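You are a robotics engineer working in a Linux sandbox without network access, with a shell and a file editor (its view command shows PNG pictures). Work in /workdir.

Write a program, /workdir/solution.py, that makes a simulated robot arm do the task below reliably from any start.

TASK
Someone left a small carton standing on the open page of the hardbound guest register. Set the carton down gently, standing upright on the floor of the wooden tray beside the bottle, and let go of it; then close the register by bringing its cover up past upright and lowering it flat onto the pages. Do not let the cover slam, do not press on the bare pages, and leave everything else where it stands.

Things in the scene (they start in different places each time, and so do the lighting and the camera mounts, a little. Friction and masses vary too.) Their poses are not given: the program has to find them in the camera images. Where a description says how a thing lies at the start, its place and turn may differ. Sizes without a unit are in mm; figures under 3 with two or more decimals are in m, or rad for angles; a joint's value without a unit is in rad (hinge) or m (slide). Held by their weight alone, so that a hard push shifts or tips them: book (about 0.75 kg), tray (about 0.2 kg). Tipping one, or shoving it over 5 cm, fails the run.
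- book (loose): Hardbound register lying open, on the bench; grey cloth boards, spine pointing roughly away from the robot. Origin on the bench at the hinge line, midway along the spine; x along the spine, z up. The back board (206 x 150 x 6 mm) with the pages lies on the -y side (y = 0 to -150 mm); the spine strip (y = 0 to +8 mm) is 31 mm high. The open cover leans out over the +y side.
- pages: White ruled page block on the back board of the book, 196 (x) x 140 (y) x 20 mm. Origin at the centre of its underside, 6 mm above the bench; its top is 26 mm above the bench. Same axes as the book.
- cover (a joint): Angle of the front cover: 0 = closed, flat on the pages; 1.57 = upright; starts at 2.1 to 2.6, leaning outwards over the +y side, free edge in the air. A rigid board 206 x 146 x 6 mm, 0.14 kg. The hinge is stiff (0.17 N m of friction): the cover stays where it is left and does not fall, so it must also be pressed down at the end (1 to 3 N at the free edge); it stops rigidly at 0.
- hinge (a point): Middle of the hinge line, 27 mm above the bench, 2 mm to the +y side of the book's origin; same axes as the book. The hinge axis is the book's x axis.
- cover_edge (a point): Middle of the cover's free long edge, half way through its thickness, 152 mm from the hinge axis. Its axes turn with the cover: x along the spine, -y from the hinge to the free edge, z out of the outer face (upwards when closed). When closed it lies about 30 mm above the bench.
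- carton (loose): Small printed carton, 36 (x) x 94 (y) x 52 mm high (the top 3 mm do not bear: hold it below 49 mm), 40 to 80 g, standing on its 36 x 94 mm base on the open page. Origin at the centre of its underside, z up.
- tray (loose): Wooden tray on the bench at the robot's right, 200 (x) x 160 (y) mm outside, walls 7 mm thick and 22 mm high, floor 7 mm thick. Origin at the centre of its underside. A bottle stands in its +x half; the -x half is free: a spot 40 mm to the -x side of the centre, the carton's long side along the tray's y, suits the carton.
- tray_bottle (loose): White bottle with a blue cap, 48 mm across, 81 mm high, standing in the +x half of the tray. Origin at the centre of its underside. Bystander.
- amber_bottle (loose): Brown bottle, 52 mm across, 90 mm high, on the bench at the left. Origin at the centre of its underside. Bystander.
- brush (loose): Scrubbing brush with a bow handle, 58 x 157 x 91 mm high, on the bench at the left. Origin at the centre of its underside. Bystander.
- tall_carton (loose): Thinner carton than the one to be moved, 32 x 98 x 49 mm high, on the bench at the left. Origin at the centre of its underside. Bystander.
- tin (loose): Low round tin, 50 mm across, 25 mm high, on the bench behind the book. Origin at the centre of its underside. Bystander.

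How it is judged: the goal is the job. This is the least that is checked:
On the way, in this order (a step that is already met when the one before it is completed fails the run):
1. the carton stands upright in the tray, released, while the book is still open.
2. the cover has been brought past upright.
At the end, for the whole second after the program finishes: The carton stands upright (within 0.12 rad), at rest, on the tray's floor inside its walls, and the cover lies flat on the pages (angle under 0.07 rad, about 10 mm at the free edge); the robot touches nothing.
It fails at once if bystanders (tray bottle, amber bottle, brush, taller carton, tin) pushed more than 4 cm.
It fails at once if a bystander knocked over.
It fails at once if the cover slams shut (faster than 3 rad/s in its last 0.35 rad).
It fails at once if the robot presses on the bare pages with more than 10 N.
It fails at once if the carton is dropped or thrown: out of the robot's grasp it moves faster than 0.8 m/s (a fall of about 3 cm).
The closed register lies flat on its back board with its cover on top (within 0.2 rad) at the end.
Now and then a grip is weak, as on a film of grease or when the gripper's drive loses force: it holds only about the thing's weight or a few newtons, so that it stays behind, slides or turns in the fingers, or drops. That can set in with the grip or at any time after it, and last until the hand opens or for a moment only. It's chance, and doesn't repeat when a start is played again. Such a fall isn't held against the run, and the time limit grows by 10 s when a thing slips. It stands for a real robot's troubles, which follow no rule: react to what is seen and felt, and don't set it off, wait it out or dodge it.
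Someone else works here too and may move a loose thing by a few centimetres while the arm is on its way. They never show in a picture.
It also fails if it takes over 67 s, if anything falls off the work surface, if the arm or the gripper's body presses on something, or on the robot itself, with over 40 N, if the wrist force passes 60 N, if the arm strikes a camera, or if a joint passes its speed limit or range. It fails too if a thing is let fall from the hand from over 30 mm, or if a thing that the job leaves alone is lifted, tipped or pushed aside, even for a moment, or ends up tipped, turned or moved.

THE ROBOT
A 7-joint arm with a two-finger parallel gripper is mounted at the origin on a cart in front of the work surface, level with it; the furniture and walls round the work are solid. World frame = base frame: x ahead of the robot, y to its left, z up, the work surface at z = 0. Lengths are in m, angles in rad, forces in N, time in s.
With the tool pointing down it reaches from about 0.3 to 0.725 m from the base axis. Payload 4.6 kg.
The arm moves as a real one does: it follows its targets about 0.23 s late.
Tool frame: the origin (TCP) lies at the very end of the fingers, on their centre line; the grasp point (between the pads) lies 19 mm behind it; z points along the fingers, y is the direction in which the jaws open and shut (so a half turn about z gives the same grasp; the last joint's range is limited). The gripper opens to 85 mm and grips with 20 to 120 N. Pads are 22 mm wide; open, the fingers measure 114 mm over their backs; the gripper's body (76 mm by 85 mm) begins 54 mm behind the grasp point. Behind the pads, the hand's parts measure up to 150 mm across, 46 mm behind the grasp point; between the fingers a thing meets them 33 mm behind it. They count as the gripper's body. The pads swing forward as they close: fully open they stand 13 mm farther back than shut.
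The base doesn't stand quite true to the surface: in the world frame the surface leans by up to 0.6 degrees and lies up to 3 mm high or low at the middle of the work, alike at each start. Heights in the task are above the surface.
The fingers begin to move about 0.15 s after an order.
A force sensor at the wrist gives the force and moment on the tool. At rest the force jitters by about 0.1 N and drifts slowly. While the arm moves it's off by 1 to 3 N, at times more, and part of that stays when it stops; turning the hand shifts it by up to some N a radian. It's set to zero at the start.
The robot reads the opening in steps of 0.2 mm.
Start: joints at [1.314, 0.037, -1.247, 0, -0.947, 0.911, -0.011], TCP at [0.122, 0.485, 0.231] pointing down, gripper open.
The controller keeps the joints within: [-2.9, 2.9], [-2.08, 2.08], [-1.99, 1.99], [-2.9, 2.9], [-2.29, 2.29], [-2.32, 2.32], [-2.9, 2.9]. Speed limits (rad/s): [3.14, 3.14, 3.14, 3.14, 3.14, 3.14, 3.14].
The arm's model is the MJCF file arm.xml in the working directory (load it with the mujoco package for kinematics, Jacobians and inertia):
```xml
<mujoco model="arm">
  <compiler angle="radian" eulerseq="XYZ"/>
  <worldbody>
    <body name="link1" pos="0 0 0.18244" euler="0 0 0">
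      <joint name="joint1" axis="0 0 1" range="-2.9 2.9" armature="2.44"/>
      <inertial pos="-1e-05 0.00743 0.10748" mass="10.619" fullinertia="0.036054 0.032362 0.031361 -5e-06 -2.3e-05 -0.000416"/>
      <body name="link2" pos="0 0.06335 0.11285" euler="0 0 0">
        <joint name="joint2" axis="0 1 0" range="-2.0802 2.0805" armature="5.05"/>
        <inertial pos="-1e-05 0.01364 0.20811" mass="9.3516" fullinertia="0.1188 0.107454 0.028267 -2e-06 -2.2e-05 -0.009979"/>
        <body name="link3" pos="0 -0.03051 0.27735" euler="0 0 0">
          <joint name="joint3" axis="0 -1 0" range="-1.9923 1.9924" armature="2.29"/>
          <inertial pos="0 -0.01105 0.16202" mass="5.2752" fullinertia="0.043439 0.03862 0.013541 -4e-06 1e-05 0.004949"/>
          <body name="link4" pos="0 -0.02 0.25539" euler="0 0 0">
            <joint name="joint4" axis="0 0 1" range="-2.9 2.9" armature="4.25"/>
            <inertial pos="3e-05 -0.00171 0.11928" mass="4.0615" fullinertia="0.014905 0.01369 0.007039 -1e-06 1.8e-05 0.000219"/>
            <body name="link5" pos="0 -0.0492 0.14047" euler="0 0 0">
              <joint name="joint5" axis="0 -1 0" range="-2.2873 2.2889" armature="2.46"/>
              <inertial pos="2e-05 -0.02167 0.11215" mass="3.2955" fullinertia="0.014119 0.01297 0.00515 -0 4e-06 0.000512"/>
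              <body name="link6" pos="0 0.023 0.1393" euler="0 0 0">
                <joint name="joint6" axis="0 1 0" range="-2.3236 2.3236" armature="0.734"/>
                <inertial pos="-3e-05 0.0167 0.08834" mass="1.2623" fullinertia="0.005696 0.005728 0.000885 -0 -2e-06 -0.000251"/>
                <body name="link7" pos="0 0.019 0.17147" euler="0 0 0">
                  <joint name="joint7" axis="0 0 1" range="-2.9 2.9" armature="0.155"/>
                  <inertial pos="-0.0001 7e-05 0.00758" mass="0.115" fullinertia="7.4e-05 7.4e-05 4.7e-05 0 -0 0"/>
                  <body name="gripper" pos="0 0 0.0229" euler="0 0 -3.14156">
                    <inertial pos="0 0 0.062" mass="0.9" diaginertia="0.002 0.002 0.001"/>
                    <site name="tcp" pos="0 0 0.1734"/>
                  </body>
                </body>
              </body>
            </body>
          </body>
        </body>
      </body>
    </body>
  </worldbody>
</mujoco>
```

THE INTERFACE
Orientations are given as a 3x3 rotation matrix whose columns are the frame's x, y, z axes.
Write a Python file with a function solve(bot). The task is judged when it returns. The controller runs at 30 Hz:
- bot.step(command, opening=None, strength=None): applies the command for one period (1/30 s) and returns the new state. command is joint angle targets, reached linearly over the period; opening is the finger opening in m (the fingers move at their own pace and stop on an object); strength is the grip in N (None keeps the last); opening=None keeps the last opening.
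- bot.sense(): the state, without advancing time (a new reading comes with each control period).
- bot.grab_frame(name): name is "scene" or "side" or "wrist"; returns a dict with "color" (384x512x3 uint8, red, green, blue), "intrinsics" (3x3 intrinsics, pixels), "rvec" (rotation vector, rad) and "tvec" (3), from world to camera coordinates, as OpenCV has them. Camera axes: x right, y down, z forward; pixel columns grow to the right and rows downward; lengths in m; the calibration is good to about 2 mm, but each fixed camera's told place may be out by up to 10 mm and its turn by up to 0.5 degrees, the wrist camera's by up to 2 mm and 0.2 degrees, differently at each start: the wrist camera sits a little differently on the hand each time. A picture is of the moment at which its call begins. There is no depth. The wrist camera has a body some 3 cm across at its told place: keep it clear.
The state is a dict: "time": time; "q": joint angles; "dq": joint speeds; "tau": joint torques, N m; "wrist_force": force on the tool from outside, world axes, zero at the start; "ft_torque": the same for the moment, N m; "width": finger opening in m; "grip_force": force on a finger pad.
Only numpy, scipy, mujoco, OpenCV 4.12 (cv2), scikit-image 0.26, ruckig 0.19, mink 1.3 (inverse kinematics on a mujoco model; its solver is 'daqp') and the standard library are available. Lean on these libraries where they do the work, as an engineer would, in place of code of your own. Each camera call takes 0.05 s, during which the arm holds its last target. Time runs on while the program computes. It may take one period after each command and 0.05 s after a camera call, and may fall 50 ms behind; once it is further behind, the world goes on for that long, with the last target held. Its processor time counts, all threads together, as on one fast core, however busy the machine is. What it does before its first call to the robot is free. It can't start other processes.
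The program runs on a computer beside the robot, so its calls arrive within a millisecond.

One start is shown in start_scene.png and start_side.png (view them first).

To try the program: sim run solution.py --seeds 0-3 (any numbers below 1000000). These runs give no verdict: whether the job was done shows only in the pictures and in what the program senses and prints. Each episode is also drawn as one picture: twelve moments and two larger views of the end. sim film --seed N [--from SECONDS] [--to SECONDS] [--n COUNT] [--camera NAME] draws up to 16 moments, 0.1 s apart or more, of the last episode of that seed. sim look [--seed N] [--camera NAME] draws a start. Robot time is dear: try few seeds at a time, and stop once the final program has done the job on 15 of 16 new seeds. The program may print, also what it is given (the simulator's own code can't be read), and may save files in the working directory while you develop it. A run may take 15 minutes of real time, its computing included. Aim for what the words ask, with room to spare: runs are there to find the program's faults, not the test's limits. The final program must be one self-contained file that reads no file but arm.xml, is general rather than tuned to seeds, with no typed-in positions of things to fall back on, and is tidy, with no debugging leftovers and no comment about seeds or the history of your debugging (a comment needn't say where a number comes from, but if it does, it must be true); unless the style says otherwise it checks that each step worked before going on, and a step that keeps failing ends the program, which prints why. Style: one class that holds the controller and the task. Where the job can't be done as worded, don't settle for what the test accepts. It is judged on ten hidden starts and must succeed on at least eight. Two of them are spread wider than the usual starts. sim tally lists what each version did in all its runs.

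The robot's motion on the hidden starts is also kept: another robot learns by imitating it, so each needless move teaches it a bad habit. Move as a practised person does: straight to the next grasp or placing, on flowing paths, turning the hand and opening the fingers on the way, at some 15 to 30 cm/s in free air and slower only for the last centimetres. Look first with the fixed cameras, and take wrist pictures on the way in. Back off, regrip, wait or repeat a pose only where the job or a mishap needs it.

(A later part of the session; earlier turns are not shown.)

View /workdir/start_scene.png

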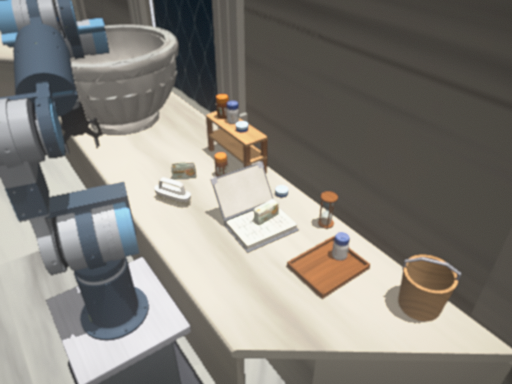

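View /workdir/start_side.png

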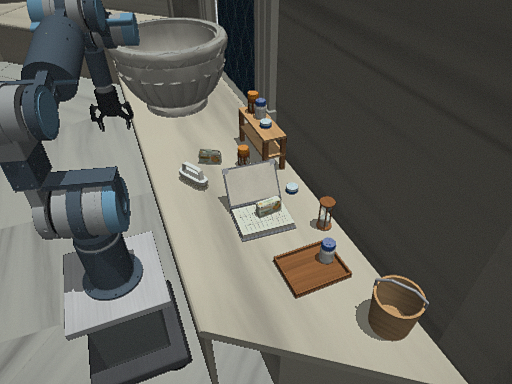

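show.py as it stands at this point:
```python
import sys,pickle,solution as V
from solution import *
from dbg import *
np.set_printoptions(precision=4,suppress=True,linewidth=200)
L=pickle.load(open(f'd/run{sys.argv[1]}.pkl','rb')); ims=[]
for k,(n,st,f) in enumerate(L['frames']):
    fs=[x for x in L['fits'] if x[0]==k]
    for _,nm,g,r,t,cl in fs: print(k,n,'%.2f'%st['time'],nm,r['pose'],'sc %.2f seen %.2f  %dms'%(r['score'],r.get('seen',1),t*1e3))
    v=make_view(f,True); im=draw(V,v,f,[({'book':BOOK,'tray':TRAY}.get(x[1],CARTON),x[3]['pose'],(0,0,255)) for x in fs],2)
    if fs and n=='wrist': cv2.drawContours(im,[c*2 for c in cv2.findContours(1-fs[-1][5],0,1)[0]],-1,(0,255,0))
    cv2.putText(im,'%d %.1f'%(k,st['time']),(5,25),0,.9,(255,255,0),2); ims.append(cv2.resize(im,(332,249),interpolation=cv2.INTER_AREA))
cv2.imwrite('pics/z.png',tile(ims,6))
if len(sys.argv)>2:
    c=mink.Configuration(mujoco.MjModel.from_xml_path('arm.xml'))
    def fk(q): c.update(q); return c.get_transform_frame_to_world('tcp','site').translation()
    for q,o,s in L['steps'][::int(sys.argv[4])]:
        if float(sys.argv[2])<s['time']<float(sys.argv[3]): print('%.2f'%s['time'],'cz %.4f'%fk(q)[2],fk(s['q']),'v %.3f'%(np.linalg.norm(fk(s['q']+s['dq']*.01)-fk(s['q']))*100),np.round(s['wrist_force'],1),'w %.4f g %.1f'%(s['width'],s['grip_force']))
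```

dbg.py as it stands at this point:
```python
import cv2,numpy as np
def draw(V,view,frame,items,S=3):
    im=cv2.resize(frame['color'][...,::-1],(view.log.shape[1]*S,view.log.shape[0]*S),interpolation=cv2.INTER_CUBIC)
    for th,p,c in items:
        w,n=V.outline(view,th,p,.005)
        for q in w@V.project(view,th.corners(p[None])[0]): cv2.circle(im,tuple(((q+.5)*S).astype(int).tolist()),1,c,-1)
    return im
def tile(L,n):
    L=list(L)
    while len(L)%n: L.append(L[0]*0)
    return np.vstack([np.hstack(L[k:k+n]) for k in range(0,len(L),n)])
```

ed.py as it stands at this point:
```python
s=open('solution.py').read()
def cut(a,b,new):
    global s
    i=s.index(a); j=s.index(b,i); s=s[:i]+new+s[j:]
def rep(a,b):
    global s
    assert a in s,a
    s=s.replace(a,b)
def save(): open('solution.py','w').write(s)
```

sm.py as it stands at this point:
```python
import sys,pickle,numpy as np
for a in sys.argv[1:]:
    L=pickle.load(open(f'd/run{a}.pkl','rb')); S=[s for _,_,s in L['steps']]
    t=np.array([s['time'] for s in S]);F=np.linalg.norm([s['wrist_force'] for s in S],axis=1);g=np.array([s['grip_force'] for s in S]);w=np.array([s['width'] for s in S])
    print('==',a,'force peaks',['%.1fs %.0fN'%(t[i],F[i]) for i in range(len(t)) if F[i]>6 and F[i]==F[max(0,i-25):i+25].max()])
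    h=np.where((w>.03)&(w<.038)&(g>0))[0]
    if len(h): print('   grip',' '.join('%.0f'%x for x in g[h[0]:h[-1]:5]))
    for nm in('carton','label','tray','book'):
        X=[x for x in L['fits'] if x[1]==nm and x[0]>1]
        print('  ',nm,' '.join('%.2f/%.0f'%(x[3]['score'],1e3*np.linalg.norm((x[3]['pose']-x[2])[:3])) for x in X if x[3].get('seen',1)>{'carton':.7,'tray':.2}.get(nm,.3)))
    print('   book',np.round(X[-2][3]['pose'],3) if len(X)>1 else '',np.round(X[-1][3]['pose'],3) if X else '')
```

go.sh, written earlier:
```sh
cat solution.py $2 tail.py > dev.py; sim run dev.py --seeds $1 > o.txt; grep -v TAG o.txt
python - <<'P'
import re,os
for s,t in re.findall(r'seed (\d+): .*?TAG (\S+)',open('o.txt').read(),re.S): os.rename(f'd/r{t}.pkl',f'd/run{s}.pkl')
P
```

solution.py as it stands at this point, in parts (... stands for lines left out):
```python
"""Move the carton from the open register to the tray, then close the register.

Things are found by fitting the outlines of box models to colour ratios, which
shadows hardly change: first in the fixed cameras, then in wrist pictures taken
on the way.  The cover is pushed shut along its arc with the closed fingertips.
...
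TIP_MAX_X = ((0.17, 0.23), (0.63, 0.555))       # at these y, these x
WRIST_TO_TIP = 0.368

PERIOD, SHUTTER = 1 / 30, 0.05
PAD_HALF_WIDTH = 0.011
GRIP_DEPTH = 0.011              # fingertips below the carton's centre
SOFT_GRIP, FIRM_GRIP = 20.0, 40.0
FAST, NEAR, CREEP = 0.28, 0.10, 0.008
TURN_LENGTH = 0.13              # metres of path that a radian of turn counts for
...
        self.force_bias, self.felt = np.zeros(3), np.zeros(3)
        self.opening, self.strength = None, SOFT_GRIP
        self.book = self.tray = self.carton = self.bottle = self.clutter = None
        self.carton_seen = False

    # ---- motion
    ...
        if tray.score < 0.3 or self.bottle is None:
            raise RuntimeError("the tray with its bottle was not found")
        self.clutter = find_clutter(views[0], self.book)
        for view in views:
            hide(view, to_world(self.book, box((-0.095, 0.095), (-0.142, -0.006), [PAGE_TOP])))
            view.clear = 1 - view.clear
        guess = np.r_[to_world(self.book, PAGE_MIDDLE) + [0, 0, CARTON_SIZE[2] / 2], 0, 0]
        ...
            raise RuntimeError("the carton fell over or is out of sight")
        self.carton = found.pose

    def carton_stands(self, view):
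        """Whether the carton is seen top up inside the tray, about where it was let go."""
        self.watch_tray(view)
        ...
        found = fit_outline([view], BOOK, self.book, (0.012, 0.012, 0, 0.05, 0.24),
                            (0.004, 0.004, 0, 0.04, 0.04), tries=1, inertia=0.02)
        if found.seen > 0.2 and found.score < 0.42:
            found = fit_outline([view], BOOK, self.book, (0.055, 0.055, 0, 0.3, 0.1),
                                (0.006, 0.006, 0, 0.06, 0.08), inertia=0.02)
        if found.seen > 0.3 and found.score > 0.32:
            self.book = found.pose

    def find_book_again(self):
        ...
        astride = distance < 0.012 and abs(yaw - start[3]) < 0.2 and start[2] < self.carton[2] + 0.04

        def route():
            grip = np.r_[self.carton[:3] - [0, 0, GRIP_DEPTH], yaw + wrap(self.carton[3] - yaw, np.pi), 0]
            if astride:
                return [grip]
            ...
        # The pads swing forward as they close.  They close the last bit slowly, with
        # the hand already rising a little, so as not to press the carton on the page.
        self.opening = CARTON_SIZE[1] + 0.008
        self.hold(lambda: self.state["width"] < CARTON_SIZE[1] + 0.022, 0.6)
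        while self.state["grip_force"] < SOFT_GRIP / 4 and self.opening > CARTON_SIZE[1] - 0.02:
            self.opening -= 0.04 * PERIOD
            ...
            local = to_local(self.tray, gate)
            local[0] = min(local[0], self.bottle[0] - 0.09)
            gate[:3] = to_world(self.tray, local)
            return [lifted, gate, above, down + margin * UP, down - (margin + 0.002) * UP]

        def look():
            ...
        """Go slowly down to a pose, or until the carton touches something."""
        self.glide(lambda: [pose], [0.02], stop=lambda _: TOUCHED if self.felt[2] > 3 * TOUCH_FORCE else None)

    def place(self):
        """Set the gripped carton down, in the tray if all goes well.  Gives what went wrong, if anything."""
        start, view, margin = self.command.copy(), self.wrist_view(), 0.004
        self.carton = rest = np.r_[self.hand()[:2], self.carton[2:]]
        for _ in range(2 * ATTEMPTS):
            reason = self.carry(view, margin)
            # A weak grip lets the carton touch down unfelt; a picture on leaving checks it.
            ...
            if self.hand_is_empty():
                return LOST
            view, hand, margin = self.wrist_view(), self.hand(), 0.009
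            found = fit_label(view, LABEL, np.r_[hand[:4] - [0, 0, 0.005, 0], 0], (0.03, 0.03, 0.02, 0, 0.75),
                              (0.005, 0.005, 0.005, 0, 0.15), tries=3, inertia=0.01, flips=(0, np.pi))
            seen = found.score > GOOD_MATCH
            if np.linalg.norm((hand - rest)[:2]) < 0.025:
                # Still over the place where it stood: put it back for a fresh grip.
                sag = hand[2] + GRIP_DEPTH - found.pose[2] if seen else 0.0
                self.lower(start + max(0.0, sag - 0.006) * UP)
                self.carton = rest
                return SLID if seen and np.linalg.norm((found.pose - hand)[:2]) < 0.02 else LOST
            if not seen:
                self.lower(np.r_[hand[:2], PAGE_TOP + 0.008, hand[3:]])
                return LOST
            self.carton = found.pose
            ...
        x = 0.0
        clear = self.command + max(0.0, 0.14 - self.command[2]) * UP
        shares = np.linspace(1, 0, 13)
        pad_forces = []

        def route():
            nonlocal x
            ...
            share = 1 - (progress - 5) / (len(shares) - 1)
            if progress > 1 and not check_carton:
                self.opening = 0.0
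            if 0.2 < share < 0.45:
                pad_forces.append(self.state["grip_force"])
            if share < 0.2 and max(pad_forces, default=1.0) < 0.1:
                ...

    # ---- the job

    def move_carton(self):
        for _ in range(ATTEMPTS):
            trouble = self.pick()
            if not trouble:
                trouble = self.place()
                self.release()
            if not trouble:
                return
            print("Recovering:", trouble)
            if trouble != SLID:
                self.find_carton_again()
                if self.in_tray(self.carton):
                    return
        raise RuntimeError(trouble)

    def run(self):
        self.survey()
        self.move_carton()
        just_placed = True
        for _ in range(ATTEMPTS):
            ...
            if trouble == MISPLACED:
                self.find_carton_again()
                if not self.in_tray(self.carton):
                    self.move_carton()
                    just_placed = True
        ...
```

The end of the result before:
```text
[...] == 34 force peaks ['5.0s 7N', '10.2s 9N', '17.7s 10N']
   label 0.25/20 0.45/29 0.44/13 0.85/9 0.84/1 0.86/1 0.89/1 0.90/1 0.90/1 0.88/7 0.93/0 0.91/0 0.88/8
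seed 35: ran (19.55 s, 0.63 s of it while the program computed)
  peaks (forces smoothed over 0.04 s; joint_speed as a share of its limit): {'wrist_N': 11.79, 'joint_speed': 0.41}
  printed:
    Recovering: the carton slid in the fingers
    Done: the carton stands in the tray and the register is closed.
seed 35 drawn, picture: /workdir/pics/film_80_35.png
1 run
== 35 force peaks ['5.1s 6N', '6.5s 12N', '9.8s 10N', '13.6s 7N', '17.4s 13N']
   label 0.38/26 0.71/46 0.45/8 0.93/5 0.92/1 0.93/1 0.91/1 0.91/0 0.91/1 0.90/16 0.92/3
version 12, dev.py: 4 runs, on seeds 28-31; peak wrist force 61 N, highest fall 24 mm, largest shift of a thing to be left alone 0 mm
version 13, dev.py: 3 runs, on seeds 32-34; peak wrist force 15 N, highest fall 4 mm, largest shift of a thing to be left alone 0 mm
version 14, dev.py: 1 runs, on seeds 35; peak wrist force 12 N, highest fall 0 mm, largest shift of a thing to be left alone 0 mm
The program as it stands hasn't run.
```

```bash
cd /workdir; for s in 30 31; do python show.py $s 9.9 11 2 | grep -v -e side | tail -22| cut -c1-110; done; python - <<'E'
import pickle,solution as V
from solution import *
from dbg import *
L2=[]
for sd in (30,31):
    L=pickle.load(open(f'd/run{sd}.pkl','rb')); n=len(L['frames'])
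    for k in (n-5,n-3,n-1):
        f=L['frames'][k][2]; v=make_view(f,True)
        L2.append(draw(V,v,f,[(CARTON,x[3]['pose'],(0,0,255)) for x in L['fits'] if x[0]==k and x[1]=='label'][-1:],2))
cv2.imwrite('pics/z.png',tile(L2,3))
E
```

View /workdir/pics/z.png

```text
2 wrist 2.52 label [0.5032 0.0031 0.0515 1.3987 0.    ] sc 0.61 seen 1.00  81ms
3 wrist 2.77 label [ 0.5292 -0.0021  0.0515 -0.6457  0.    ] sc 0.85 seen 1.00  12ms
4 wrist 3.02 label [ 0.5297 -0.0019  0.0515 -0.6684  0.    ] sc 0.93 seen 1.00  11ms
5 wrist 3.27 label [ 0.5299 -0.0005  0.0515 -0.6715  0.    ] sc 0.93 seen 1.00  11ms
6 wrist 3.52 label [ 0.5296  0.0008  0.0515 -0.6646  0.    ] sc 0.93 seen 1.00  10ms
7 wrist 3.77 label [ 0.5291  0.0013  0.0515 -0.6654  0.    ] sc 0.92 seen 1.00  12ms
9 wrist 5.27 tray [ 0.4336 -0.2176  0.      0.1758  0.    ] sc 0.49 seen 0.06  11ms
10 wrist 5.42 tray [ 0.4308 -0.2172  0.      0.1569  0.    ] sc 0.55 seen 0.08  11ms
11 wrist 5.67 tray [ 0.4284 -0.216   0.      0.1325  0.    ] sc 0.55 seen 0.18  11ms
12 wrist 5.92 tray [ 0.4302 -0.2158  0.      0.1461  0.    ] sc 0.54 seen 0.25  7ms
13 wrist 6.17 label [ 0.4491 -0.0984  0.0362 -1.0033 -0.327 ] sc 0.77 seen 1.00  254ms
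14 wrist 7.89 tray [ 0.4333 -0.2142  0.      0.1486  0.    ] sc 0.51 seen 0.46  11ms
14 wrist 7.89 label [ 0.4415 -0.0878  0.0385 -0.8061  0.    ] sc 0.87 seen 1.00  430ms
14 wrist 7.89 label [ 0.4428 -0.0875  0.0218 -0.8209 -0.1509] sc 0.93 seen 1.00  155ms
15 wrist 8.87 label [ 0.4431 -0.0878  0.0218 -0.8181 -0.1509] sc 0.93 seen 1.00  11ms
16 wrist 9.12 label [ 0.4426 -0.0883  0.0218 -0.8231 -0.1509] sc 0.92 seen 1.00  10ms
17 wrist 9.37 label [ 0.4417 -0.0881  0.0218 -0.8316 -0.1509] sc 0.91 seen 1.00  11ms
18 wrist 9.62 label [ 0.4403 -0.0866  0.0218 -0.8342 -0.1509] sc 0.89 seen 1.00  10ms
9.93 cz 0.0116 [ 0.4415 -0.0876  0.0269] v 0.088 [ 1.7 -0.6  0.1] w 0.0700 g 0.0
10.00 cz 0.0108 [ 0.4411 -0.0873  0.0217] v 0.064 [ 0.5 -0.7  7.1] w 0.0700 g 3.9
10.07 cz 0.0108 [ 0.4418 -0.0873  0.0189] v 0.029 [-5.6 -0.5 38.8] w 0.0700 g 19.7
10.13 cz 0.0108 [ 0.4423 -0.0873  0.0174] v 0.019 [-9.4 -0.1 53.2] w 0.0700 g 26.4
9 wrist 5.47 tray [ 0.5115 -0.3394  0.      0.0866  0.    ] sc 0.00 seen 0.00  11ms
10 wrist 5.62 tray [ 0.5115 -0.3394  0.      0.0866  0.    ] sc 0.00 seen 0.00  11ms
11 wrist 5.87 tray [ 0.513  -0.3455  0.      0.0666  0.    ] sc 0.56 seen 0.27  11ms
12 wrist 6.12 tray [ 0.508  -0.3446  0.      0.0714  0.    ] sc 0.59 seen 0.30  12ms
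13 wrist 8.27 tray [ 0.5093 -0.3433  0.      0.0698  0.    ] sc 0.47 seen 0.37  11ms
13 wrist 8.27 label [ 0.493  -0.2272  0.0385 -0.624   0.    ] sc 0.88 seen 1.00  430ms
13 wrist 8.27 label [ 0.4942 -0.2296  0.0262 -0.6094 -0.1605] sc 0.92 seen 1.00  175ms
14 wrist 9.33 label [ 0.4944 -0.2298  0.0262 -0.6098 -0.1605] sc 0.92 seen 1.00  11ms
15 wrist 9.58 label [ 0.4948 -0.2282  0.0262 -0.6019 -0.1605] sc 0.91 seen 1.00  11ms
16 wrist 9.83 label [ 0.4944 -0.227   0.0262 -0.595  -0.1605] sc 0.91 seen 1.00  11ms
17 wrist 10.08 label [ 0.4932 -0.226   0.0262 -0.5917 -0.1605] sc 0.90 seen 1.00  11ms
9.95 cz 0.0574 [ 0.4954 -0.2277  0.0872] v 0.147 [-0.6 -3.  -0.2] w 0.0700 g 0.0
10.02 cz 0.0507 [ 0.4952 -0.2278  0.0778] v 0.136 [ 0.2 -1.8  0.3] w 0.0700 g 0.0
10.08 cz 0.0416 [ 0.495  -0.2278  0.0692] v 0.124 [-0.6 -2.8 -0.2] w 0.0700 g 0.0
10.20 cz 0.0324 [ 0.4947 -0.2277  0.0555] v 0.106 [-1.2 -2.1 -0.5] w 0.0700 g 0.0
10.27 cz 0.0258 [ 0.4945 -0.2276  0.0485] v 0.104 [-0.  -1.3 -0.3] w 0.0700 g 0.0
10.33 cz 0.0206 [ 0.4943 -0.2275  0.0415] v 0.103 [-0.7 -2.3 -0.2] w 0.0700 g 0.0
10.40 cz 0.0171 [ 0.494  -0.2273  0.0349] v 0.095 [-0.6 -2.2 -0.2] w 0.0700 g 0.0
10.47 cz 0.0156 [ 0.4937 -0.227   0.029 ] v 0.081 [ 0.1 -2.4  0.6] w 0.0700 g 0.0
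10.53 cz 0.0152 [ 0.4935 -0.2267  0.0243] v 0.061 [-0.3 -2.7 -0.3] w 0.0700 g 0.0
10.60 cz 0.0152 [ 0.4939 -0.2267  0.0219] v 0.015 [-8.3  0.3 36.8] w 0.0700 g 18.7
10.67 cz 0.0152 [ 0.4944 -0.2267  0.0213] v 0.017 [-9.6 12.9 63.8] w 0.0691 g 32.2
```

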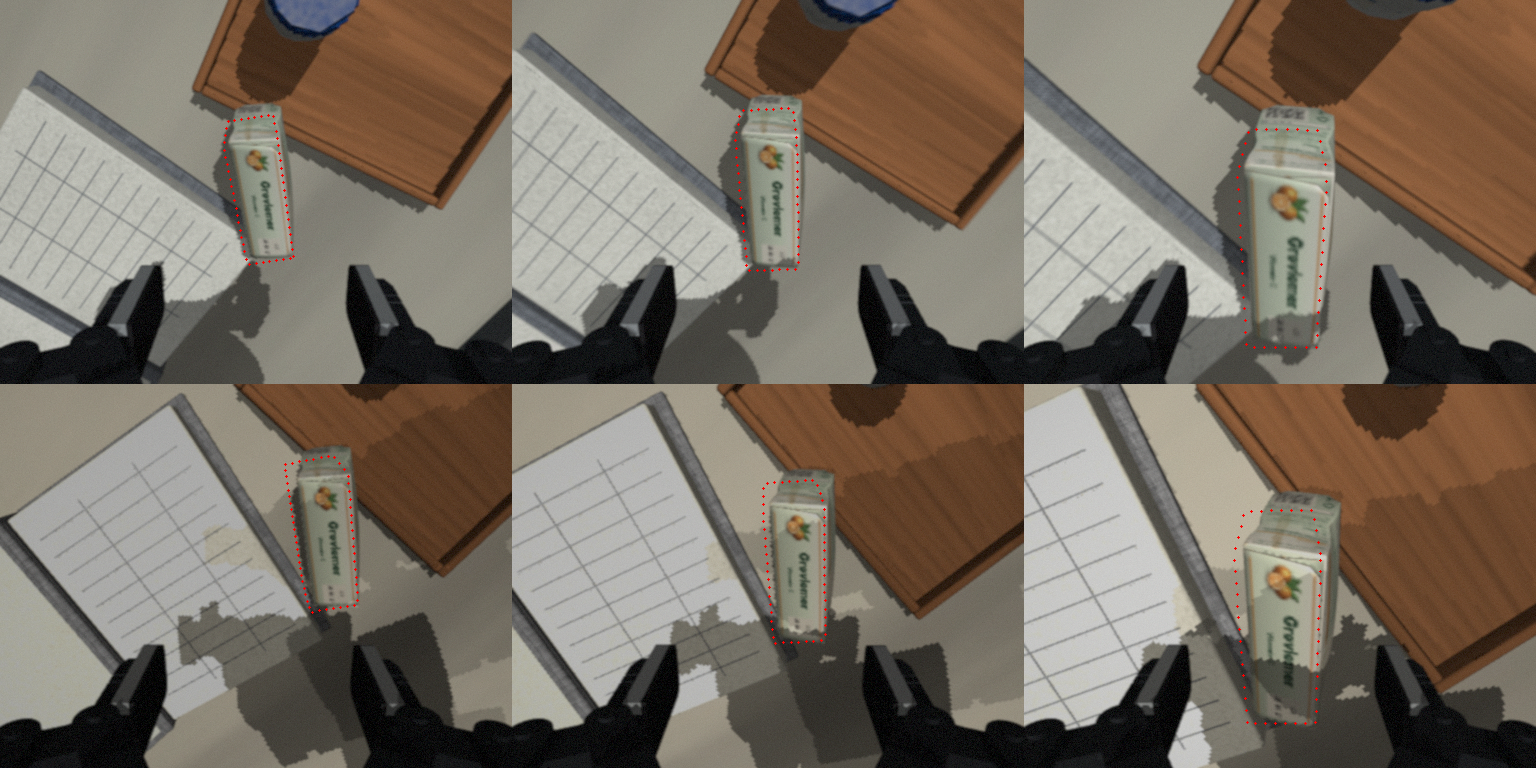

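```bash
cd /workdir; python - <<'E'
from ed import *
rep('''            grip = np.r_[self.carton[:3] - [0, 0, GRIP_DEPTH], yaw''','''            # The fingertips stay above the book and the tray's walls, wherever the carton stands.
            height = max(self.carton[2] - GRIP_DEPTH, LOWEST_TIP)
            grip = np.r_[self.carton[:2], height, yaw''')
rep("SOFT_GRIP, FIRM_GRIP =","LOWEST_TIP = PAGE_TOP + 0.008\nSOFT_GRIP, FIRM_GRIP =");rep("hand[:2], PAGE_TOP + 0.008,","hand[:2], LOWEST_TIP,")
rep('''        self.hold(lambda: self.state["width"] < CARTON_SIZE[1] + 0.022, 0.6)''','''        self.hold(lambda: False, FINGER_DELAY)
        self.hold(lambda: self.state["width"] < CARTON_SIZE[1] + 0.022, 0.5)''')
rep("PERIOD, SHUTTER = 1 / 30, 0.05","PERIOD, SHUTTER, FINGER_DELAY = 1 / 30, 0.05, 0.15")
cut("            found = fit_label(view, LABEL, np.r_[hand[:4]","            seen =","            found = self.find_in_hand(view)\n")
rep("    def carton_stands(",'''    def find_in_hand(self, view):
        guess = np.r_[self.hand()[:4], 0] - 0.005 * UP
        return fit_label(view, LABEL, guess, (0.03, 0.03, 0.02, 0, 0.75), (0.005, 0.005, 0.005, 0, 0.15),
                         tries=3, inertia=0.01, flips=(0, np.pi))

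    def carton_stands(''')
rep("    def place(self):","    def place(self, fallen):");rep("trouble = self.place()","trouble = self.place(fallen)")
rep('''        self.carton = rest = np.r_[self.hand()[:2], self.carton[2:]]
''','''        self.carton = np.r_[self.hand()[:2], self.carton[2:]]
        if fallen:
            found, margin = self.find_in_hand(view), 0.009
            if found.score > GOOD_MATCH:
                self.carton = found.pose
        rest = self.carton
''')
rep("down - (margin + 0.002) * UP","down - 1.5 * margin * UP")
rep("sag = hand[2] + GRIP_DEPTH - found.pose[2] if seen","sag = (rest[2] - start[2]) - (found.pose[2] - hand[2]) if seen")
rep("    def move_carton(self):","    def move_carton(self, fallen=False):")
rep("            if trouble != SLID:\n","            if trouble != SLID:\n                fallen = True\n")
rep("                    self.move_carton()","                    self.move_carton(fallen=True)")
rep('''            found = fit_outline([view], BOOK, self.book, (0.055, 0.055, 0, 0.3, 0.1),
                                (0.006, 0.006, 0, 0.06, 0.08), inertia=0.02)
        if found.seen > 0.3 and found.score > 0.32:
            self.book = found.pose''','''            moved = fit_outline([view], BOOK, self.book, (0.055, 0.055, 0, 0.3, 0.1),
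                                (0.006, 0.006, 0, 0.06, 0.08), inertia=0.02)
            found = max(found, moved, key=lambda fit: fit.score * fit.seen)
        if found.seen > 0.3 and found.score > 0.28:
            self.book, self.book_seen = found.pose, True''')
rep("        self.carton_seen = False","        self.carton_seen = self.book_seen = False")
rep("        pad_forces = []\n","        pad_forces, self.book_seen = [], False\n")
rep("            if 0.2 < share < 0.45:","            if progress > 3.4 and not self.book_seen:\n                return \"the register is not where it was expected\"\n            if 0.2 < share < 0.45:")
rep("        for view in views:\n            hide(","        for view in views:      # leave only the page in sight\n            hide(")
cut("Things are found","\n\nA pose is","""Things are found by fitting models to colour ratios, which shadows hardly change:
first in the fixed cameras, then in wrist pictures taken on the way.  The models
are box outlines and the print on the carton's top.  The cover is pushed shut
along its arc with the closed fingertips.""")
save()
E
bash go.sh 30-31 inj_drop.py | grep -v -e drawn -e 'drop at'; bash go.sh 36-39 inj_drop.py | grep -v -e drawn -e 'drop at'; python sm.py 30 31 36 37 38 39 | grep -E '==|label'; sim tally | tail -2; sed -n '/^class /,$p' solution.py
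```

```text
seed 30: stopped at 4.95 s: the program stopped with an error, or used up its computing time (4.95 s, 0.38 s of it while the program computed)
  peaks (forces smoothed over 0.04 s; joint_speed as a share of its limit): {'wrist_N': 5.6, 'joint_speed': 0.2}
  printed:
    Traceback (most recent call last):
      File "/workdir/dev.py", line 898, in solve
        try: _solve(_B(bot))
             ~~~~~~^^^^^^^^^
      File "/workdir/dev.py", line 862, in solve
        RegisterCloser(bot).run()
        ~~~~~~~~~~~~~~~~~~~~~~~^^
      File "/workdir/dev.py", line 843, in run
        self.move_carton()
        ~~~~~~~~~~~~~~~~^^
      File "/workdir/dev.py", line 829, in move_carton
        trouble = self.place(fallen)
    TypeError: _place() takes 1 positional argument but 2 were given
seed 31: stopped at 5.15 s: the program stopped with an error, or used up its computing time (5.15 s, 0.38 s of it while the program computed)
  peaks (forces smoothed over 0.04 s; joint_speed as a share of its limit): {'wrist_N': 4.94, 'joint_speed': 0.23}
  printed:
    Traceback (most recent call last):
      File "/workdir/dev.py", line 898, in solve
        try: _solve(_B(bot))
             ~~~~~~^^^^^^^^^
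      File "/workdir/dev.py", line 862, in solve
        RegisterCloser(bot).run()
        ~~~~~~~~~~~~~~~~~~~~~~~^^
      File "/workdir/dev.py", line 843, in run
        self.move_carton()
        ~~~~~~~~~~~~~~~~^^
      File "/workdir/dev.py", line 829, in move_carton
        trouble = self.place(fallen)
    TypeError: _place() takes 1 positional argument but 2 were given
2 run
seed 36: stopped at 5.03 s: the program stopped with an error, or used up its computing time (5.03 s, 0.47 s of it while the program computed)
  peaks (forces smoothed over 0.04 s; joint_speed as a share of its limit): {'wrist_N': 4.84, 'joint_speed': 0.22}
  printed:
    Traceback (most recent call last):
      File "/workdir/dev.py", line 898, in solve
        try: _solve(_B(bot))
             ~~~~~~^^^^^^^^^
      File "/workdir/dev.py", line 862, in solve
        RegisterCloser(bot).run()
        ~~~~~~~~~~~~~~~~~~~~~~~^^
      File "/workdir/dev.py", line 843, in run
        self.move_carton()
        ~~~~~~~~~~~~~~~~^^
      File "/workdir/dev.py", line 829, in move_carton
        trouble = self.place(fallen)
    TypeError: _place() takes 1 positional argument but 2 were given
seed 37: stopped at 5.67 s: the program stopped with an error, or used up its computing time (5.67 s, 0.39 s of it while the program computed)
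  peaks (forces smoothed over 0.04 s; joint_speed as a share of its limit): {'wrist_N': 4.72, 'joint_speed': 0.26}
  printed:
    Traceback (most recent call last):
      File "/workdir/dev.py", line 898, in solve
        try: _solve(_B(bot))
             ~~~~~~^^^^^^^^^
      File "/workdir/dev.py", line 862, in solve
        RegisterCloser(bot).run()
        ~~~~~~~~~~~~~~~~~~~~~~~^^
      File "/workdir/dev.py", line 843, in run
        self.move_carton()
        ~~~~~~~~~~~~~~~~^^
      File "/workdir/dev.py", line 829, in move_carton
        trouble = self.place(fallen)
    TypeError: _place() takes 1 positional argument but 2 were given
seed 38: stopped at 4.67 s: the program stopped with an error, or used up its computing time (4.67 s, 0.43 s of it while the program computed)
  peaks (forces smoothed over 0.04 s; joint_speed as a share of its limit): {'wrist_N': 5.54, 'joint_speed': 0.2}
  printed:
    Traceback (most recent call last):
      File "/workdir/dev.py", line 898, in solve
        try: _solve(_B(bot))
             ~~~~~~^^^^^^^^^
      File "/workdir/dev.py", line 862, in solve
        RegisterCloser(bot).run()
        ~~~~~~~~~~~~~~~~~~~~~~~^^
      File "/workdir/dev.py", line 843, in run
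        self.move_carton()
        ~~~~~~~~~~~~~~~~^^
      File "/workdir/dev.py", line 829, in move_carton
        trouble = self.place(fallen)
    TypeError: _place() takes 1 positional argument but 2 were given
seed 39: stopped at 4.46 s: the program stopped with an error, or used up its computing time (4.46 s, 0.39 s of it while the program computed)
  peaks (forces smoothed over 0.04 s; joint_speed as a share of its limit): {'wrist_N': 2.82, 'joint_speed': 0.21}
  printed:
    Traceback (most recent call last):
      File "/workdir/dev.py", line 898, in solve
        try: _solve(_B(bot))
             ~~~~~~^^^^^^^^^
      File "/workdir/dev.py", line 862, in solve
        RegisterCloser(bot).run()
        ~~~~~~~~~~~~~~~~~~~~~~~^^
      File "/workdir/dev.py", line 843, in run
        self.move_carton()
        ~~~~~~~~~~~~~~~~^^
      File "/workdir/dev.py", line 829, in move_carton
        trouble = self.place(fallen)
    TypeError: _place() takes 1 positional argument but 2 were given
4 run
== 30 force peaks ['5.0s 6N']
   label 0.33/11 0.60/35 0.85/10 0.93/0 0.93/1 0.93/1 0.92/1
== 31 force peaks ['5.2s 7N']
   label 0.20/22 0.59/49 0.82/9 0.84/1 0.84/2 0.88/1 0.89/0
== 36 force peaks []
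   label 0.02/7 0.41/97 0.19/4 0.50/60 0.44/9 0.88/10 0.86/1 0.88/1 0.89/1 0.90/0
== 37 force peaks ['4.0s 7N', '5.7s 7N']
   label 0.00/12 0.34/76 0.38/9 0.74/5 0.87/2 0.89/1 0.88/0 0.87/1 0.88/0
== 38 force peaks ['4.7s 7N']
   label 0.46/24 0.52/28 0.31/12 0.86/5 0.86/1 0.85/1 0.86/1 0.85/0
== 39 force peaks []
   label 0.46/34 0.71/14 0.92/2 0.92/1 0.93/1 0.93/0 0.92/0
version 15, dev.py: 6 runs, on seeds 30-31,36-39; peak wrist force 6 N, highest fall 0 mm, largest shift of a thing to be left alone 0 mm
The program as it stands hasn't run.
class RegisterCloser:
    """The arm's controller and the task."""

    def __init__(self, bot):
        self.bot = bot
        model = mujoco.MjModel.from_xml_path("arm.xml")
        self.target, self.actual = mink.Configuration(model), mink.Configuration(model)
        self.reach = mink.FrameTask("tcp", "site", position_cost=1.0, orientation_cost=0.3)
        self.posture = mink.PostureTask(model, 1e-3 * np.array([0.1, 2, 2, 1, 2, 2, 0.1]))
        self.limits = [mink.ConfigurationLimit(model, min_distance_from_limits=0.05),
                       mink.VelocityLimit(model, {f"joint{i}": 2.6 for i in range(1, 8)})]
        self.state = bot.sense()
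        self.target.update(self.state["q"])
        self.posture.set_target(self.state["q"])
        self.command = self.hand()
        self.force_bias, self.felt = np.zeros(3), np.zeros(3)
        self.opening, self.strength = None, SOFT_GRIP
        self.book = self.tray = self.carton = self.bottle = self.clutter = None
        self.carton_seen = self.book_seen = False

    # ---- motion

    def hand(self):
        """The hand's measured pose."""
        self.actual.update(self.state["q"])
        frame = self.actual.get_transform_frame_to_world("tcp", "site")
        axes = frame.rotation().as_matrix()
        about = self.state["q"][0] - self.state["q"][6]
        yaw = about + wrap(np.arctan2(axes[0, 1], -axes[1, 1]) - about)
        return np.r_[frame.translation(), yaw, np.arctan2(-axes[2, 0], -axes[2, 2])]

    def step(self, pose):
        axes = Rotation.from_euler("ZYX", [pose[3], pose[4], np.pi]).as_matrix()
        self.reach.set_target(mink.SE3.from_rotation_and_translation(mink.SO3.from_matrix(axes), pose[:3]))
        for _ in range(2):
            speeds = mink.solve_ik(self.target, [self.reach, self.posture], PERIOD / 2, "daqp",
                                   damping=1e-4, limits=self.limits)
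            self.target.integrate_inplace(speeds, PERIOD / 2)
        self.command = pose
        before = self.state["wrist_force"]
        self.state = self.bot.step(self.target.q, self.opening, self.strength)
        # What is felt is the force less the sensor's error, which changes only slowly.
        self.felt = (before + self.state["wrist_force"]) / 2 - self.force_bias
        self.force_bias += np.clip(self.felt / 0.3, -4.0, 4.0) * PERIOD

    @staticmethod
    def plan(points, speeds):
        """Round off and time a route.  Gives the weights on its points as a function of time."""
        scale = np.array([1, 1, 1, TURN_LENGTH, TURN_LENGTH])
        legs = np.linalg.norm(np.diff(points * scale, axis=0), axis=1) + 1e-9
        cuts = np.minimum(0.5, 0.1 / legs)
        unit = np.eye(len(points))
        u = np.linspace(0, 1, 24)[:, None]
        rows = [unit[:1]]
        for i in range(1, len(legs)):
            rows.append(unit[i] + (1 - u) ** 2 * cuts[i - 1] * (unit[i - 1] - unit[i])
                        + u ** 2 * cuts[i] * (unit[i + 1] - unit[i]))
        rows = np.vstack(rows + [unit[-1:]])
        marks = np.r_[0, np.cumsum(np.linalg.norm(np.diff(rows @ points * scale, axis=0), axis=1) + 1e-9)]
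        along = np.linspace(0, marks[-1], 3 + int(marks[-1] / 0.001))
        weights = make_interp_spline(marks, rows, k=1)(along)
        bend = np.gradient(np.gradient(weights @ points * scale, along, axis=0), along, axis=0)
        bend = gaussian_filter1d(np.linalg.norm(bend, axis=1), 3) + 1e-9
        leg = np.minimum(weights @ np.arange(len(points)), len(legs) - 1).astype(int)
        squares = np.minimum(np.array(speeds)[leg] ** 2, 1.0 / bend)
        squares[[0, -1]] = 0
        speeding, braking = 2 * 0.7 * along, 2 * 0.4 * along
        squares = np.minimum.accumulate(squares - speeding) + speeding
        squares = np.minimum.accumulate((squares + braking)[::-1])[::-1] - braking
        speed = np.sqrt(np.maximum(squares, 1e-12))
        times = np.r_[0, np.cumsum(2 * np.diff(along) / (speed[1:] + speed[:-1]))]
        return make_interp_spline(times, weights, k=1), times[-1]

    def glide(self, route, speeds, look=None, every=None, stop=None):
        """Move along a route without halting, and say why the move ended.

        route() gives the poses to pass by, from what is known by then, and speeds
        the limit on the leg to each.  look() is called at intervals of
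        every(progress) seconds, where progress counts legs.  look() and
        stop(progress) end the move by returning a reason.
        """
        points = np.vstack([self.command, route()])
        wanted = points.copy()
        weights, duration = self.plan(points, speeds)
        clock = self.bot.sense()["time"]
        last_look, phase, progress = clock - 1, 0.0, 0.0
        while True:
            now = self.bot.sense()["time"]
            due = look is not None and now - last_look > every(progress)
            # The target stands still during a picture, so it is sent half of that ahead.
            until = now + PERIOD + due * SHUTTER / 2
            elapsed, clock = min(until - clock, PERIOD + SHUTTER), until
            # A change of route is eased in, and holds up the advance while it is large.
            coming = slice(int(progress) + 1, int(progress) + 3)
            shift = np.abs((wanted - points)[coming] * [1, 1, 1, 0.07, 0.07]).max()
            points += (wanted - points) * elapsed * min(6.0, 0.1 / (shift + 1e-9))
            phase = min(duration, phase + elapsed / (1 + (shift / 0.025) ** 4))
            blend = weights(phase)
            progress = min(blend @ np.arange(len(points)), len(speeds) - 1e-6)
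            self.step(blend @ points)
            reason = stop(progress) if stop else None
            heading = (self.command - self.hand())[:3]
            if not reason and -self.felt @ heading > BUMP_FORCE * max(np.linalg.norm(heading), 0.002):
                reason = BUMPED
            if not reason and due:
                last_look, reason = now, look()
                wanted[1:] = route()
            if reason:
                self.step(self.hand() - np.r_[0.0005 * heading / (np.linalg.norm(heading) + 1e-9), 0, 0])
                return reason
            if phase == duration and shift < 0.001:
                return ARRIVED

    def hold(self, done, timeout):
        end = self.state["time"] + timeout
        while not done() and self.state["time"] < end:
            self.step(self.command)

    def settle(self):
        self.hold(lambda: np.abs(self.state["dq"]).max() < 0.1, 0.6)

    def rise(self, height):
        top = self.command.copy()
        top[2] = max(top[2], height)
        self.glide(lambda: [top], [FAST])

    # ---- looking

    def survey(self):
        """Find the book, the tray and the carton with the fixed cameras."""
        views = [make_view(self.bot.grab_frame(name)) for name in ("scene", "side")]
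        # Both searches cover the bench within the arm's reach; the tray's, the right half.
        rough = fit_outline(views, BOOK, np.array([0.5, 0.05, 0, 0, 2.35]),
                            (0.25, 0.32, 0, 1.05, 0.2), (0.014, 0.014, 0, 0.15, 0.25), tries=5)
        books = [fit_outline([view], BOOK, rough.pose, (0.021, 0.021, 0, 0.1, 0.3),
                             (0.007, 0.007, 0, 0.05, 0.1)) for view in views]
        if min(book.score for book in books) < 0.25:
            raise RuntimeError("the register was not found")
        self.book = np.mean([book.pose for book in books], 0)
        for view, book in zip(views, books):
            view.eye += (self.book - book.pose)[:3]     # makes the two cameras agree
        tray = fit_outline(views, TRAY, np.array([0.5, -0.27, 0, 0, 0]),
                           (0.26, 0.27, 0, 1.4, 0), (0.014, 0.014, 0, 0.2, 0), tries=4)
        self.tray, self.bottle = tray.pose, find_bottle(views, tray.pose)
        if tray.score < 0.3 or self.bottle is None:
            raise RuntimeError("the tray with its bottle was not found")
        self.clutter = find_clutter(views[0], self.book)
        for view in views:      # leave only the page in sight
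            hide(view, to_world(self.book, box((-0.095, 0.095), (-0.142, -0.006), [PAGE_TOP])))
            view.clear = 1 - view.clear
        guess = np.r_[to_world(self.book, PAGE_MIDDLE) + [0, 0, CARTON_SIZE[2] / 2], 0, 0]
        carton = fit_outline(views, CARTON, guess, (0.075, 0.065, 0, 1.6, 0),
                             (0.006, 0.006, 0, 0.2, 0), tries=5, inertia=0.01)
        if carton.score < 0.15:
            raise RuntimeError("the carton was not found on the page")
        self.carton = carton.pose

    def wrist_view(self):
        """A wrist picture with the fingers left out."""
        self.state = self.bot.sense()
        view, hand = make_view(self.bot.grab_frame("wrist"), halve=True), self.hand()
        gap = self.state["width"] / 2 - 0.001
        tip = 0.013 * (self.state["width"] / 0.085) ** 2 - 0.003
        finger = np.vstack([box((-0.014, 0.014), (gap, gap + 0.014), [tip]),
                            box((-0.016, 0.016), (gap, gap + 0.024), [tip + 0.04])])
        link = np.vstack([finger[4:], box((-0.022, 0.022), (gap, 0.075), [tip + 0.07])])
        for part, side in itertools.product((finger, link), (1, -1)):
            hide(view, to_world(hand, turn(part * [1, side, 1], hand[4], 1)))
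        return view

    def watch_carton(self):
        view = self.wrist_view()
        found = fit_label(view, LABEL, self.carton, (0.01, 0.01, 0, 0.1, 0), (0.004, 0.004, 0, 0.1, 0), tries=1)
        if found.score < 0.8:
< truncated lines 287-334 >
...ook, (0.012, 0.012, 0, 0.05, 0.24),
                            (0.004, 0.004, 0, 0.04, 0.04), tries=1, inertia=0.02)
        if found.seen > 0.2 and found.score < 0.42:
            moved = fit_outline([view], BOOK, self.book, (0.055, 0.055, 0, 0.3, 0.1),
                                (0.006, 0.006, 0, 0.06, 0.08), inertia=0.02)
            found = max(found, moved, key=lambda fit: fit.score * fit.seen)
        if found.seen > 0.3 and found.score > 0.28:
            self.book, self.book_seen = found.pose, True

    def find_book_again(self):
        """After a mishap, find the book and its cover's angle with the fixed cameras."""
        books = [fit_outline([make_view(self.bot.grab_frame(name))], BOOK, np.r_[self.book[:4], 1.4],
                             (0.05, 0.05, 0, 0.24, 1.4), (0.007, 0.007, 0, 0.08, 0.07), tries=5)
                 for name in ("scene", "side")]
        best = max(books, key=lambda book: book.score)
        if best.score < 0.2:
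            raise RuntimeError("the register is no longer seen")
        self.book = np.mean([book.pose for book in books if abs(book.pose[4] - best.pose[4]) < 0.3], 0)

    # ---- the carton

    def pick(self):
        """Reach for the carton and grip it.  Gives what went wrong, if anything."""
        start = self.command.copy()
        distance = np.linalg.norm((start - self.carton)[:2])
        bearing = np.arctan2(self.carton[1], self.carton[0])
        about = bearing - 0.75 if distance > 0.2 else np.clip(start[3], bearing - 1.1, bearing + 1.1)
        yaw = about + wrap(self.carton[3] - about, np.pi)
        astride = distance < 0.012 and abs(yaw - start[3]) < 0.2 and start[2] < self.carton[2] + 0.04

        def route():
            # The fingertips stay above the book and the tray's walls, wherever the carton stands.
            height = max(self.carton[2] - GRIP_DEPTH, LOWEST_TIP)
            grip = np.r_[self.carton[:2], height, yaw + wrap(self.carton[3] - yaw, np.pi), 0]
            if astride:
                return [grip]
            above = grip + 0.115 * UP
            over = above + (start - above) * min(0.5, 0.09 / (distance + 1e-9))
            if distance > 0.2:
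                over[2] = HINGE[2] + COVER_REACH + 0.025
            return [over, above, grip + 0.04 * UP, grip]

        def stop(progress):
            if progress > 2.6 and not self.carton_seen:
                return "the carton is not where it was expected"
            return None

        if astride:
            reason = self.glide(route, [NEAR])
        else:
            self.opening = 0.07
            reason = self.glide(route, [FAST, 0.22, 0.16, NEAR], self.watch_carton,
                                lambda progress: 0.22 if 0.9 < progress < 3.5 else np.inf, stop)
        if reason != ARRIVED:
            return reason
        # The pads swing forward as they close.  They close the last bit slowly, with
        # the hand already rising a little, so as not to press the carton on the page.
        self.opening = CARTON_SIZE[1] + 0.008
        self.hold(lambda: False, FINGER_DELAY)
        self.hold(lambda: self.state["width"] < CARTON_SIZE[1] + 0.022, 0.5)
        while self.state["grip_force"] < SOFT_GRIP / 4 and self.opening > CARTON_SIZE[1] - 0.02:
            self.opening -= 0.04 * PERIOD
            self.step(self.command + CREEP * PERIOD * UP)
        if abs(self.state["width"] - CARTON_SIZE[1]) > 0.008:
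            return "the fingers did not close on the carton"
        self.opening = 0.0
        return None

    def hand_is_empty(self):
        return self.state["width"] < CARTON_SIZE[1] - 0.012

    def carry(self, view, margin):
        """Take the gripped carton to the tray's floor, and say why the move ended.

        The view shows the carton in the hand; margin is the doubt about its height.
        """
        start, hand, width = self.command.copy(), self.hand(), self.state["width"]
        self.carton = np.r_[self.carton[:3], hand[3], self.carton[4] * np.cos(self.carton[3] - hand[3])]
        label, held = learn_label(view, self.carton), pose_in(hand, self.carton)
        lift = 0.036 + max(-0.02, PAGE_TOP - carton_corners(self.carton[None])[0, :, 2].min())
        firm = False

        def route():
            spot = [np.clip(self.bottle[0] - 0.105, -0.05, -0.04), 0.0, TRAY_FLOOR + CARTON_SIZE[2] / 2]
            down = np.r_[to_world(self.tray, spot), self.tray[3] - np.pi / 2, np.clip(-held[4], -0.5, 0.5)]
            down[:3] = to_world(down, -turn(held[:3], down[4], 1))
            down[2] += CARTON_SIZE[0] / 2 * abs(np.sin(held[4] + down[4]))
            lifted, above = start + lift * UP, down + 0.048 * UP
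            # The carton comes in over the tray's free half, wide of the bottle.
            share = (self.bottle[1] + 0.06) / max(to_local(self.tray, start)[1], 0.01)
            gate = above + (lifted - above) * np.clip(share, 0.2, 0.7)
            local = to_local(self.tray, gate)
            local[0] = min(local[0], self.bottle[0] - 0.09)
            gate[:3] = to_world(self.tray, local)
            return [lifted, gate, above, down + margin * UP, down - 1.5 * margin * UP]

        def look():
            view, hand = self.wrist_view(), self.hand()
            self.carton = np.r_[to_world(hand, turn(held[:3], hand[4], 1)), hand[3:] + held[3:]]
            match = match_label(view, label, self.carton[None], 1.0)[0]
            if match < 0.93:
                found = fit_label(view, label, self.carton, (0.004, 0.004, 0.016, 0, 0.3),
                                  (0.004, 0.004, 0.004, 0, 0.15), inertia=0.02)
                slide = np.linalg.norm((found.pose - self.carton) * [1, 1, 1, 0, 0.04])
                if match < FAIR_MATCH or (found.score > match + 0.04 and slide > 0.003):
                    return SLID
            hide(view, carton_corners(self.carton[None], np.add(CARTON_SIZE, 0.008))[0])
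            self.watch_tray(view)
            return None

        def every(progress):
            return np.inf if not 0.5 < progress < 3.9 else 0.12 if progress < 1.1 else 0.22

        def stop(progress):
            nonlocal firm
            firm = firm or self.state["grip_force"] > SOFT_GRIP / 2
            if progress > 0.4:
                self.strength = FIRM_GRIP
            if self.state["width"] < width - 0.0009 or (firm and self.state["grip_force"] < 0.2):
                return SLID
            if progress > 3.7 and self.felt[2] > TOUCH_FORCE * (1 if progress > 4.2 else 2.5):
                return TOUCHED if self.hand()[2] < route()[3][2] + 0.005 else BUMPED
            return None

        return self.glide(route, [0.15, 0.25, 0.22, 0.08, CREEP], look, every, stop)

    def lower(self, pose):
        """Go slowly down to a pose, or until the carton touches something."""
        self.glide(lambda: [pose], [0.02], stop=lambda _: TOUCHED if self.felt[2] > 3 * TOUCH_FORCE else None)

    def place(self, fallen):
        """Set the gripped carton down, in the tray if all goes well.  Gives what went wrong, if anything."""
        start, view, margin = self.command.copy(), self.wrist_view(), 0.004
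        self.carton = np.r_[self.hand()[:2], self.carton[2:]]
        if fallen:
            found, margin = self.find_in_hand(view), 0.009
            if found.score > GOOD_MATCH:
                self.carton = found.pose
        rest = self.carton
        for _ in range(2 * ATTEMPTS):
            reason = self.carry(view, margin)
            # A weak grip lets the carton touch down unfelt; a picture on leaving checks it.
            if reason in (TOUCHED, ARRIVED):
                return None
            self.settle()
            if self.hand_is_empty():
                return LOST
            view, hand, margin = self.wrist_view(), self.hand(), 0.009
            found = self.find_in_hand(view)
            seen = found.score > GOOD_MATCH
            if np.linalg.norm((hand - rest)[:2]) < 0.025:
                # Still over the place where it stood: put it back for a fresh grip.
                sag = (rest[2] - start[2]) - (found.pose[2] - hand[2]) if seen else 0.0
                self.lower(start + max(0.0, sag - 0.006) * UP)
                self.carton = rest
                return SLID if seen and np.linalg.norm((found.pose - hand)[:2]) < 0.02 else LOST
            if not seen:
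                self.lower(np.r_[hand[:2], LOWEST_TIP, hand[3:]])
                return LOST
            self.carton = found.pose
            if self.in_tray(self.carton) and self.carton[2] < TRAY_FLOOR + CARTON_SIZE[2] / 2 + 0.007:
                return None
            print("Recovering:", reason)
        raise RuntimeError(reason)

    def release(self):
        self.opening, self.strength = CARTON_SIZE[1] + 0.02, SOFT_GRIP
        self.hold(lambda: self.state["width"] > CARTON_SIZE[1] + 0.006, 1.0)

    # ---- the cover

    def push_pose(self, x, angle, lean, overlap=0.015, swivel=0.0):
        """The hand's pose with its fingertips behind the free edge of the cover at an angle."""
        slope = np.arctan(np.tan(lean) * np.cos(swivel))
        edge = HINGE + turn(np.array([x, -COVER_REACH, COVER_THICKNESS]), -angle, 0)
        corner = edge + turn(np.array([0, overlap, 0]), -min(angle, np.pi / 2 + slope), 0)
        tip = corner + turn(np.array([0, PAD_HALF_WIDTH, 0]), -slope, 0)
        return np.r_[to_world(self.book, tip), self.book[3] - np.pi / 2 + swivel, -lean]

    def push_place(self, lean, favourite):
        """Where along the cover's edge to push, clear of whatever stands behind it."""
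        places = np.linspace(-0.065, 0.065, 27)
        tip = to_local(self.book, self.push_pose(0, self.book[4], lean)) + [0, 0.025, 0]
        tips = to_world(self.book, grid(places, tip[1:2], tip[2:]))
        cost = 2 * np.abs(places - favourite)
        cost += 30 * np.maximum(0, tips[:, 0] - np.interp(tips[:, 1], *TIP_MAX_X))
        if tip[2] < BYSTANDER_TOP + 0.025:
            clutter = to_local(self.book, self.clutter)
            clutter = clutter[clutter[:, 1] < tip[1] + 0.04]
            cost += np.maximum(0, 0.045 - np.abs(clutter[:, :1] - places)).sum(0)
        return places[cost.argmin()]

    def push_swivel(self, x, lean):
        """How far to turn the hand from square with the cover so that it leans clear of the wall."""
        excess = self.push_pose(x, self.book[4], lean)[0] - WRIST_MAX_X
        heading = np.arcsin(np.clip(excess / (WRIST_TO_TIP * np.sin(lean) + 1e-6), -1, 0.1))
        return np.clip(heading - self.book[3], 0, 0.7)

    def close_cover(self, check_carton):
        """Reach over the cover and push it shut.  Gives what went wrong, if anything."""
        lean = min(np.clip(self.book[4] - 2.0, 0.2, 0.55), self.book[4] / 4)
        x = 0.0
        clear = self.command + max(0.0, 0.14 - self.command[2]) * UP
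        shares = np.linspace(1, 0, 13)
        pad_forces, self.book_seen = [], False

        def route():
            nonlocal x
            x = self.push_place(lean, x)
            angle = self.book[4]
            swivel = self.push_swivel(x, lean)
            first = self.push_pose(x, angle, lean, swivel=swivel)
            out = np.r_[turn(turn(UP[:3], -min(angle, 1.75), 0), self.book[3], 2), 0, 0]
            over = first - 0.05 * out
            over[2] = max(first[2] + 0.065, 0.17 if angle > 1 else 0.0)
            angles = 0.06 + (angle - 0.09) * shares
            # The pads slide outwards on the cover until it is nearly upright and inwards
            # from there on, so that their friction never adds to the shove on the book.
            overlaps = 0.007 + np.maximum(0.01 * (angles - 1.75), 0.008 * (1.75 - angles))
            arc = [self.push_pose(x, *row) for row in zip(angles, lean * shares, overlaps, swivel * shares ** 2)]
            return [clear, over, first + 0.026 * out + 0.055 * UP, first + 0.016 * out, *arc, arc[-1] - 0.014 * UP]

        def look():
            nonlocal check_carton
            view = self.wrist_view()
            if check_carton and self.hand()[2] > 0.09:
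                check_carton = False
                return None if self.carton_stands(view) else MISPLACED
            self.watch_book(view)
            return None

        def stop(progress):
            share = 1 - (progress - 5) / (len(shares) - 1)
            if progress > 1 and not check_carton:
                self.opening = 0.0
            if progress > 3.4 and not self.book_seen:
                return "the register is not where it was expected"
            if 0.2 < share < 0.45:
                pad_forces.append(self.state["grip_force"])
            if share < 0.2 and max(pad_forces, default=1.0) < 0.1:
                return "the fingers missed the cover"
            return TOUCHED if share < 0.02 and self.felt[2] > 2 * TOUCH_FORCE else None

        speeds = [0.22, FAST, 0.22, 0.12, 0.07, *np.interp(self.book[4] * shares[1:-1], (0.9, 1.4), (0.15, 0.08)),
                  NEAR, CREEP]
        reason = self.glide(route, speeds, look, lambda progress: 0.22 if 0.85 < progress < 3.5 else np.inf, stop)
        if reason == MISPLACED:
            return reason
        self.rise(0.12 + 0.9 * abs(x) if reason == TOUCHED else 0.21)
        if reason == TOUCHED:
            found = fit_outline([self.wrist_view()], BOOK, np.r_[self.book[:4], 0.0],
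                                (0.05, 0.05, 0, 0.15, 0.2), (0.005, 0.005, 0, 0.05, 0.1), inertia=0.02)
            if found.score > 0.2 and found.pose[4] < 0.07:
                return None
        self.find_book_again()
        if reason == TOUCHED:
            return None if self.book[4] < 0.06 else "the cover does not lie flat"
        return reason

    # ---- the job

    def move_carton(self, fallen=False):
        for _ in range(ATTEMPTS):
            trouble = self.pick()
            if not trouble:
                trouble = self.place(fallen)
                self.release()
            if not trouble:
                return
            print("Recovering:", trouble)
            if trouble != SLID:
                fallen = True
                self.find_carton_again()
                if self.in_tray(self.carton):
                    return
        raise RuntimeError(trouble)

    def run(self):
        self.survey()
        self.move_carton()
        just_placed = True
        for _ in range(ATTEMPTS):
            trouble = self.close_cover(check_carton=just_placed)
            if not trouble:
                print("Done: the carton stands in the tray and the register is closed.")
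                return
            print("Recovering:", trouble)
            just_placed = False
            if trouble == MISPLACED:
                self.find_carton_again()
                if not self.in_tray(self.carton):
                    self.move_carton(fallen=True)
                    just_placed = True
        raise RuntimeError(trouble)


def solve(bot):
    try:
        RegisterCloser(bot).run()
    except RuntimeError as error:
        print("Stopped:", error)
```

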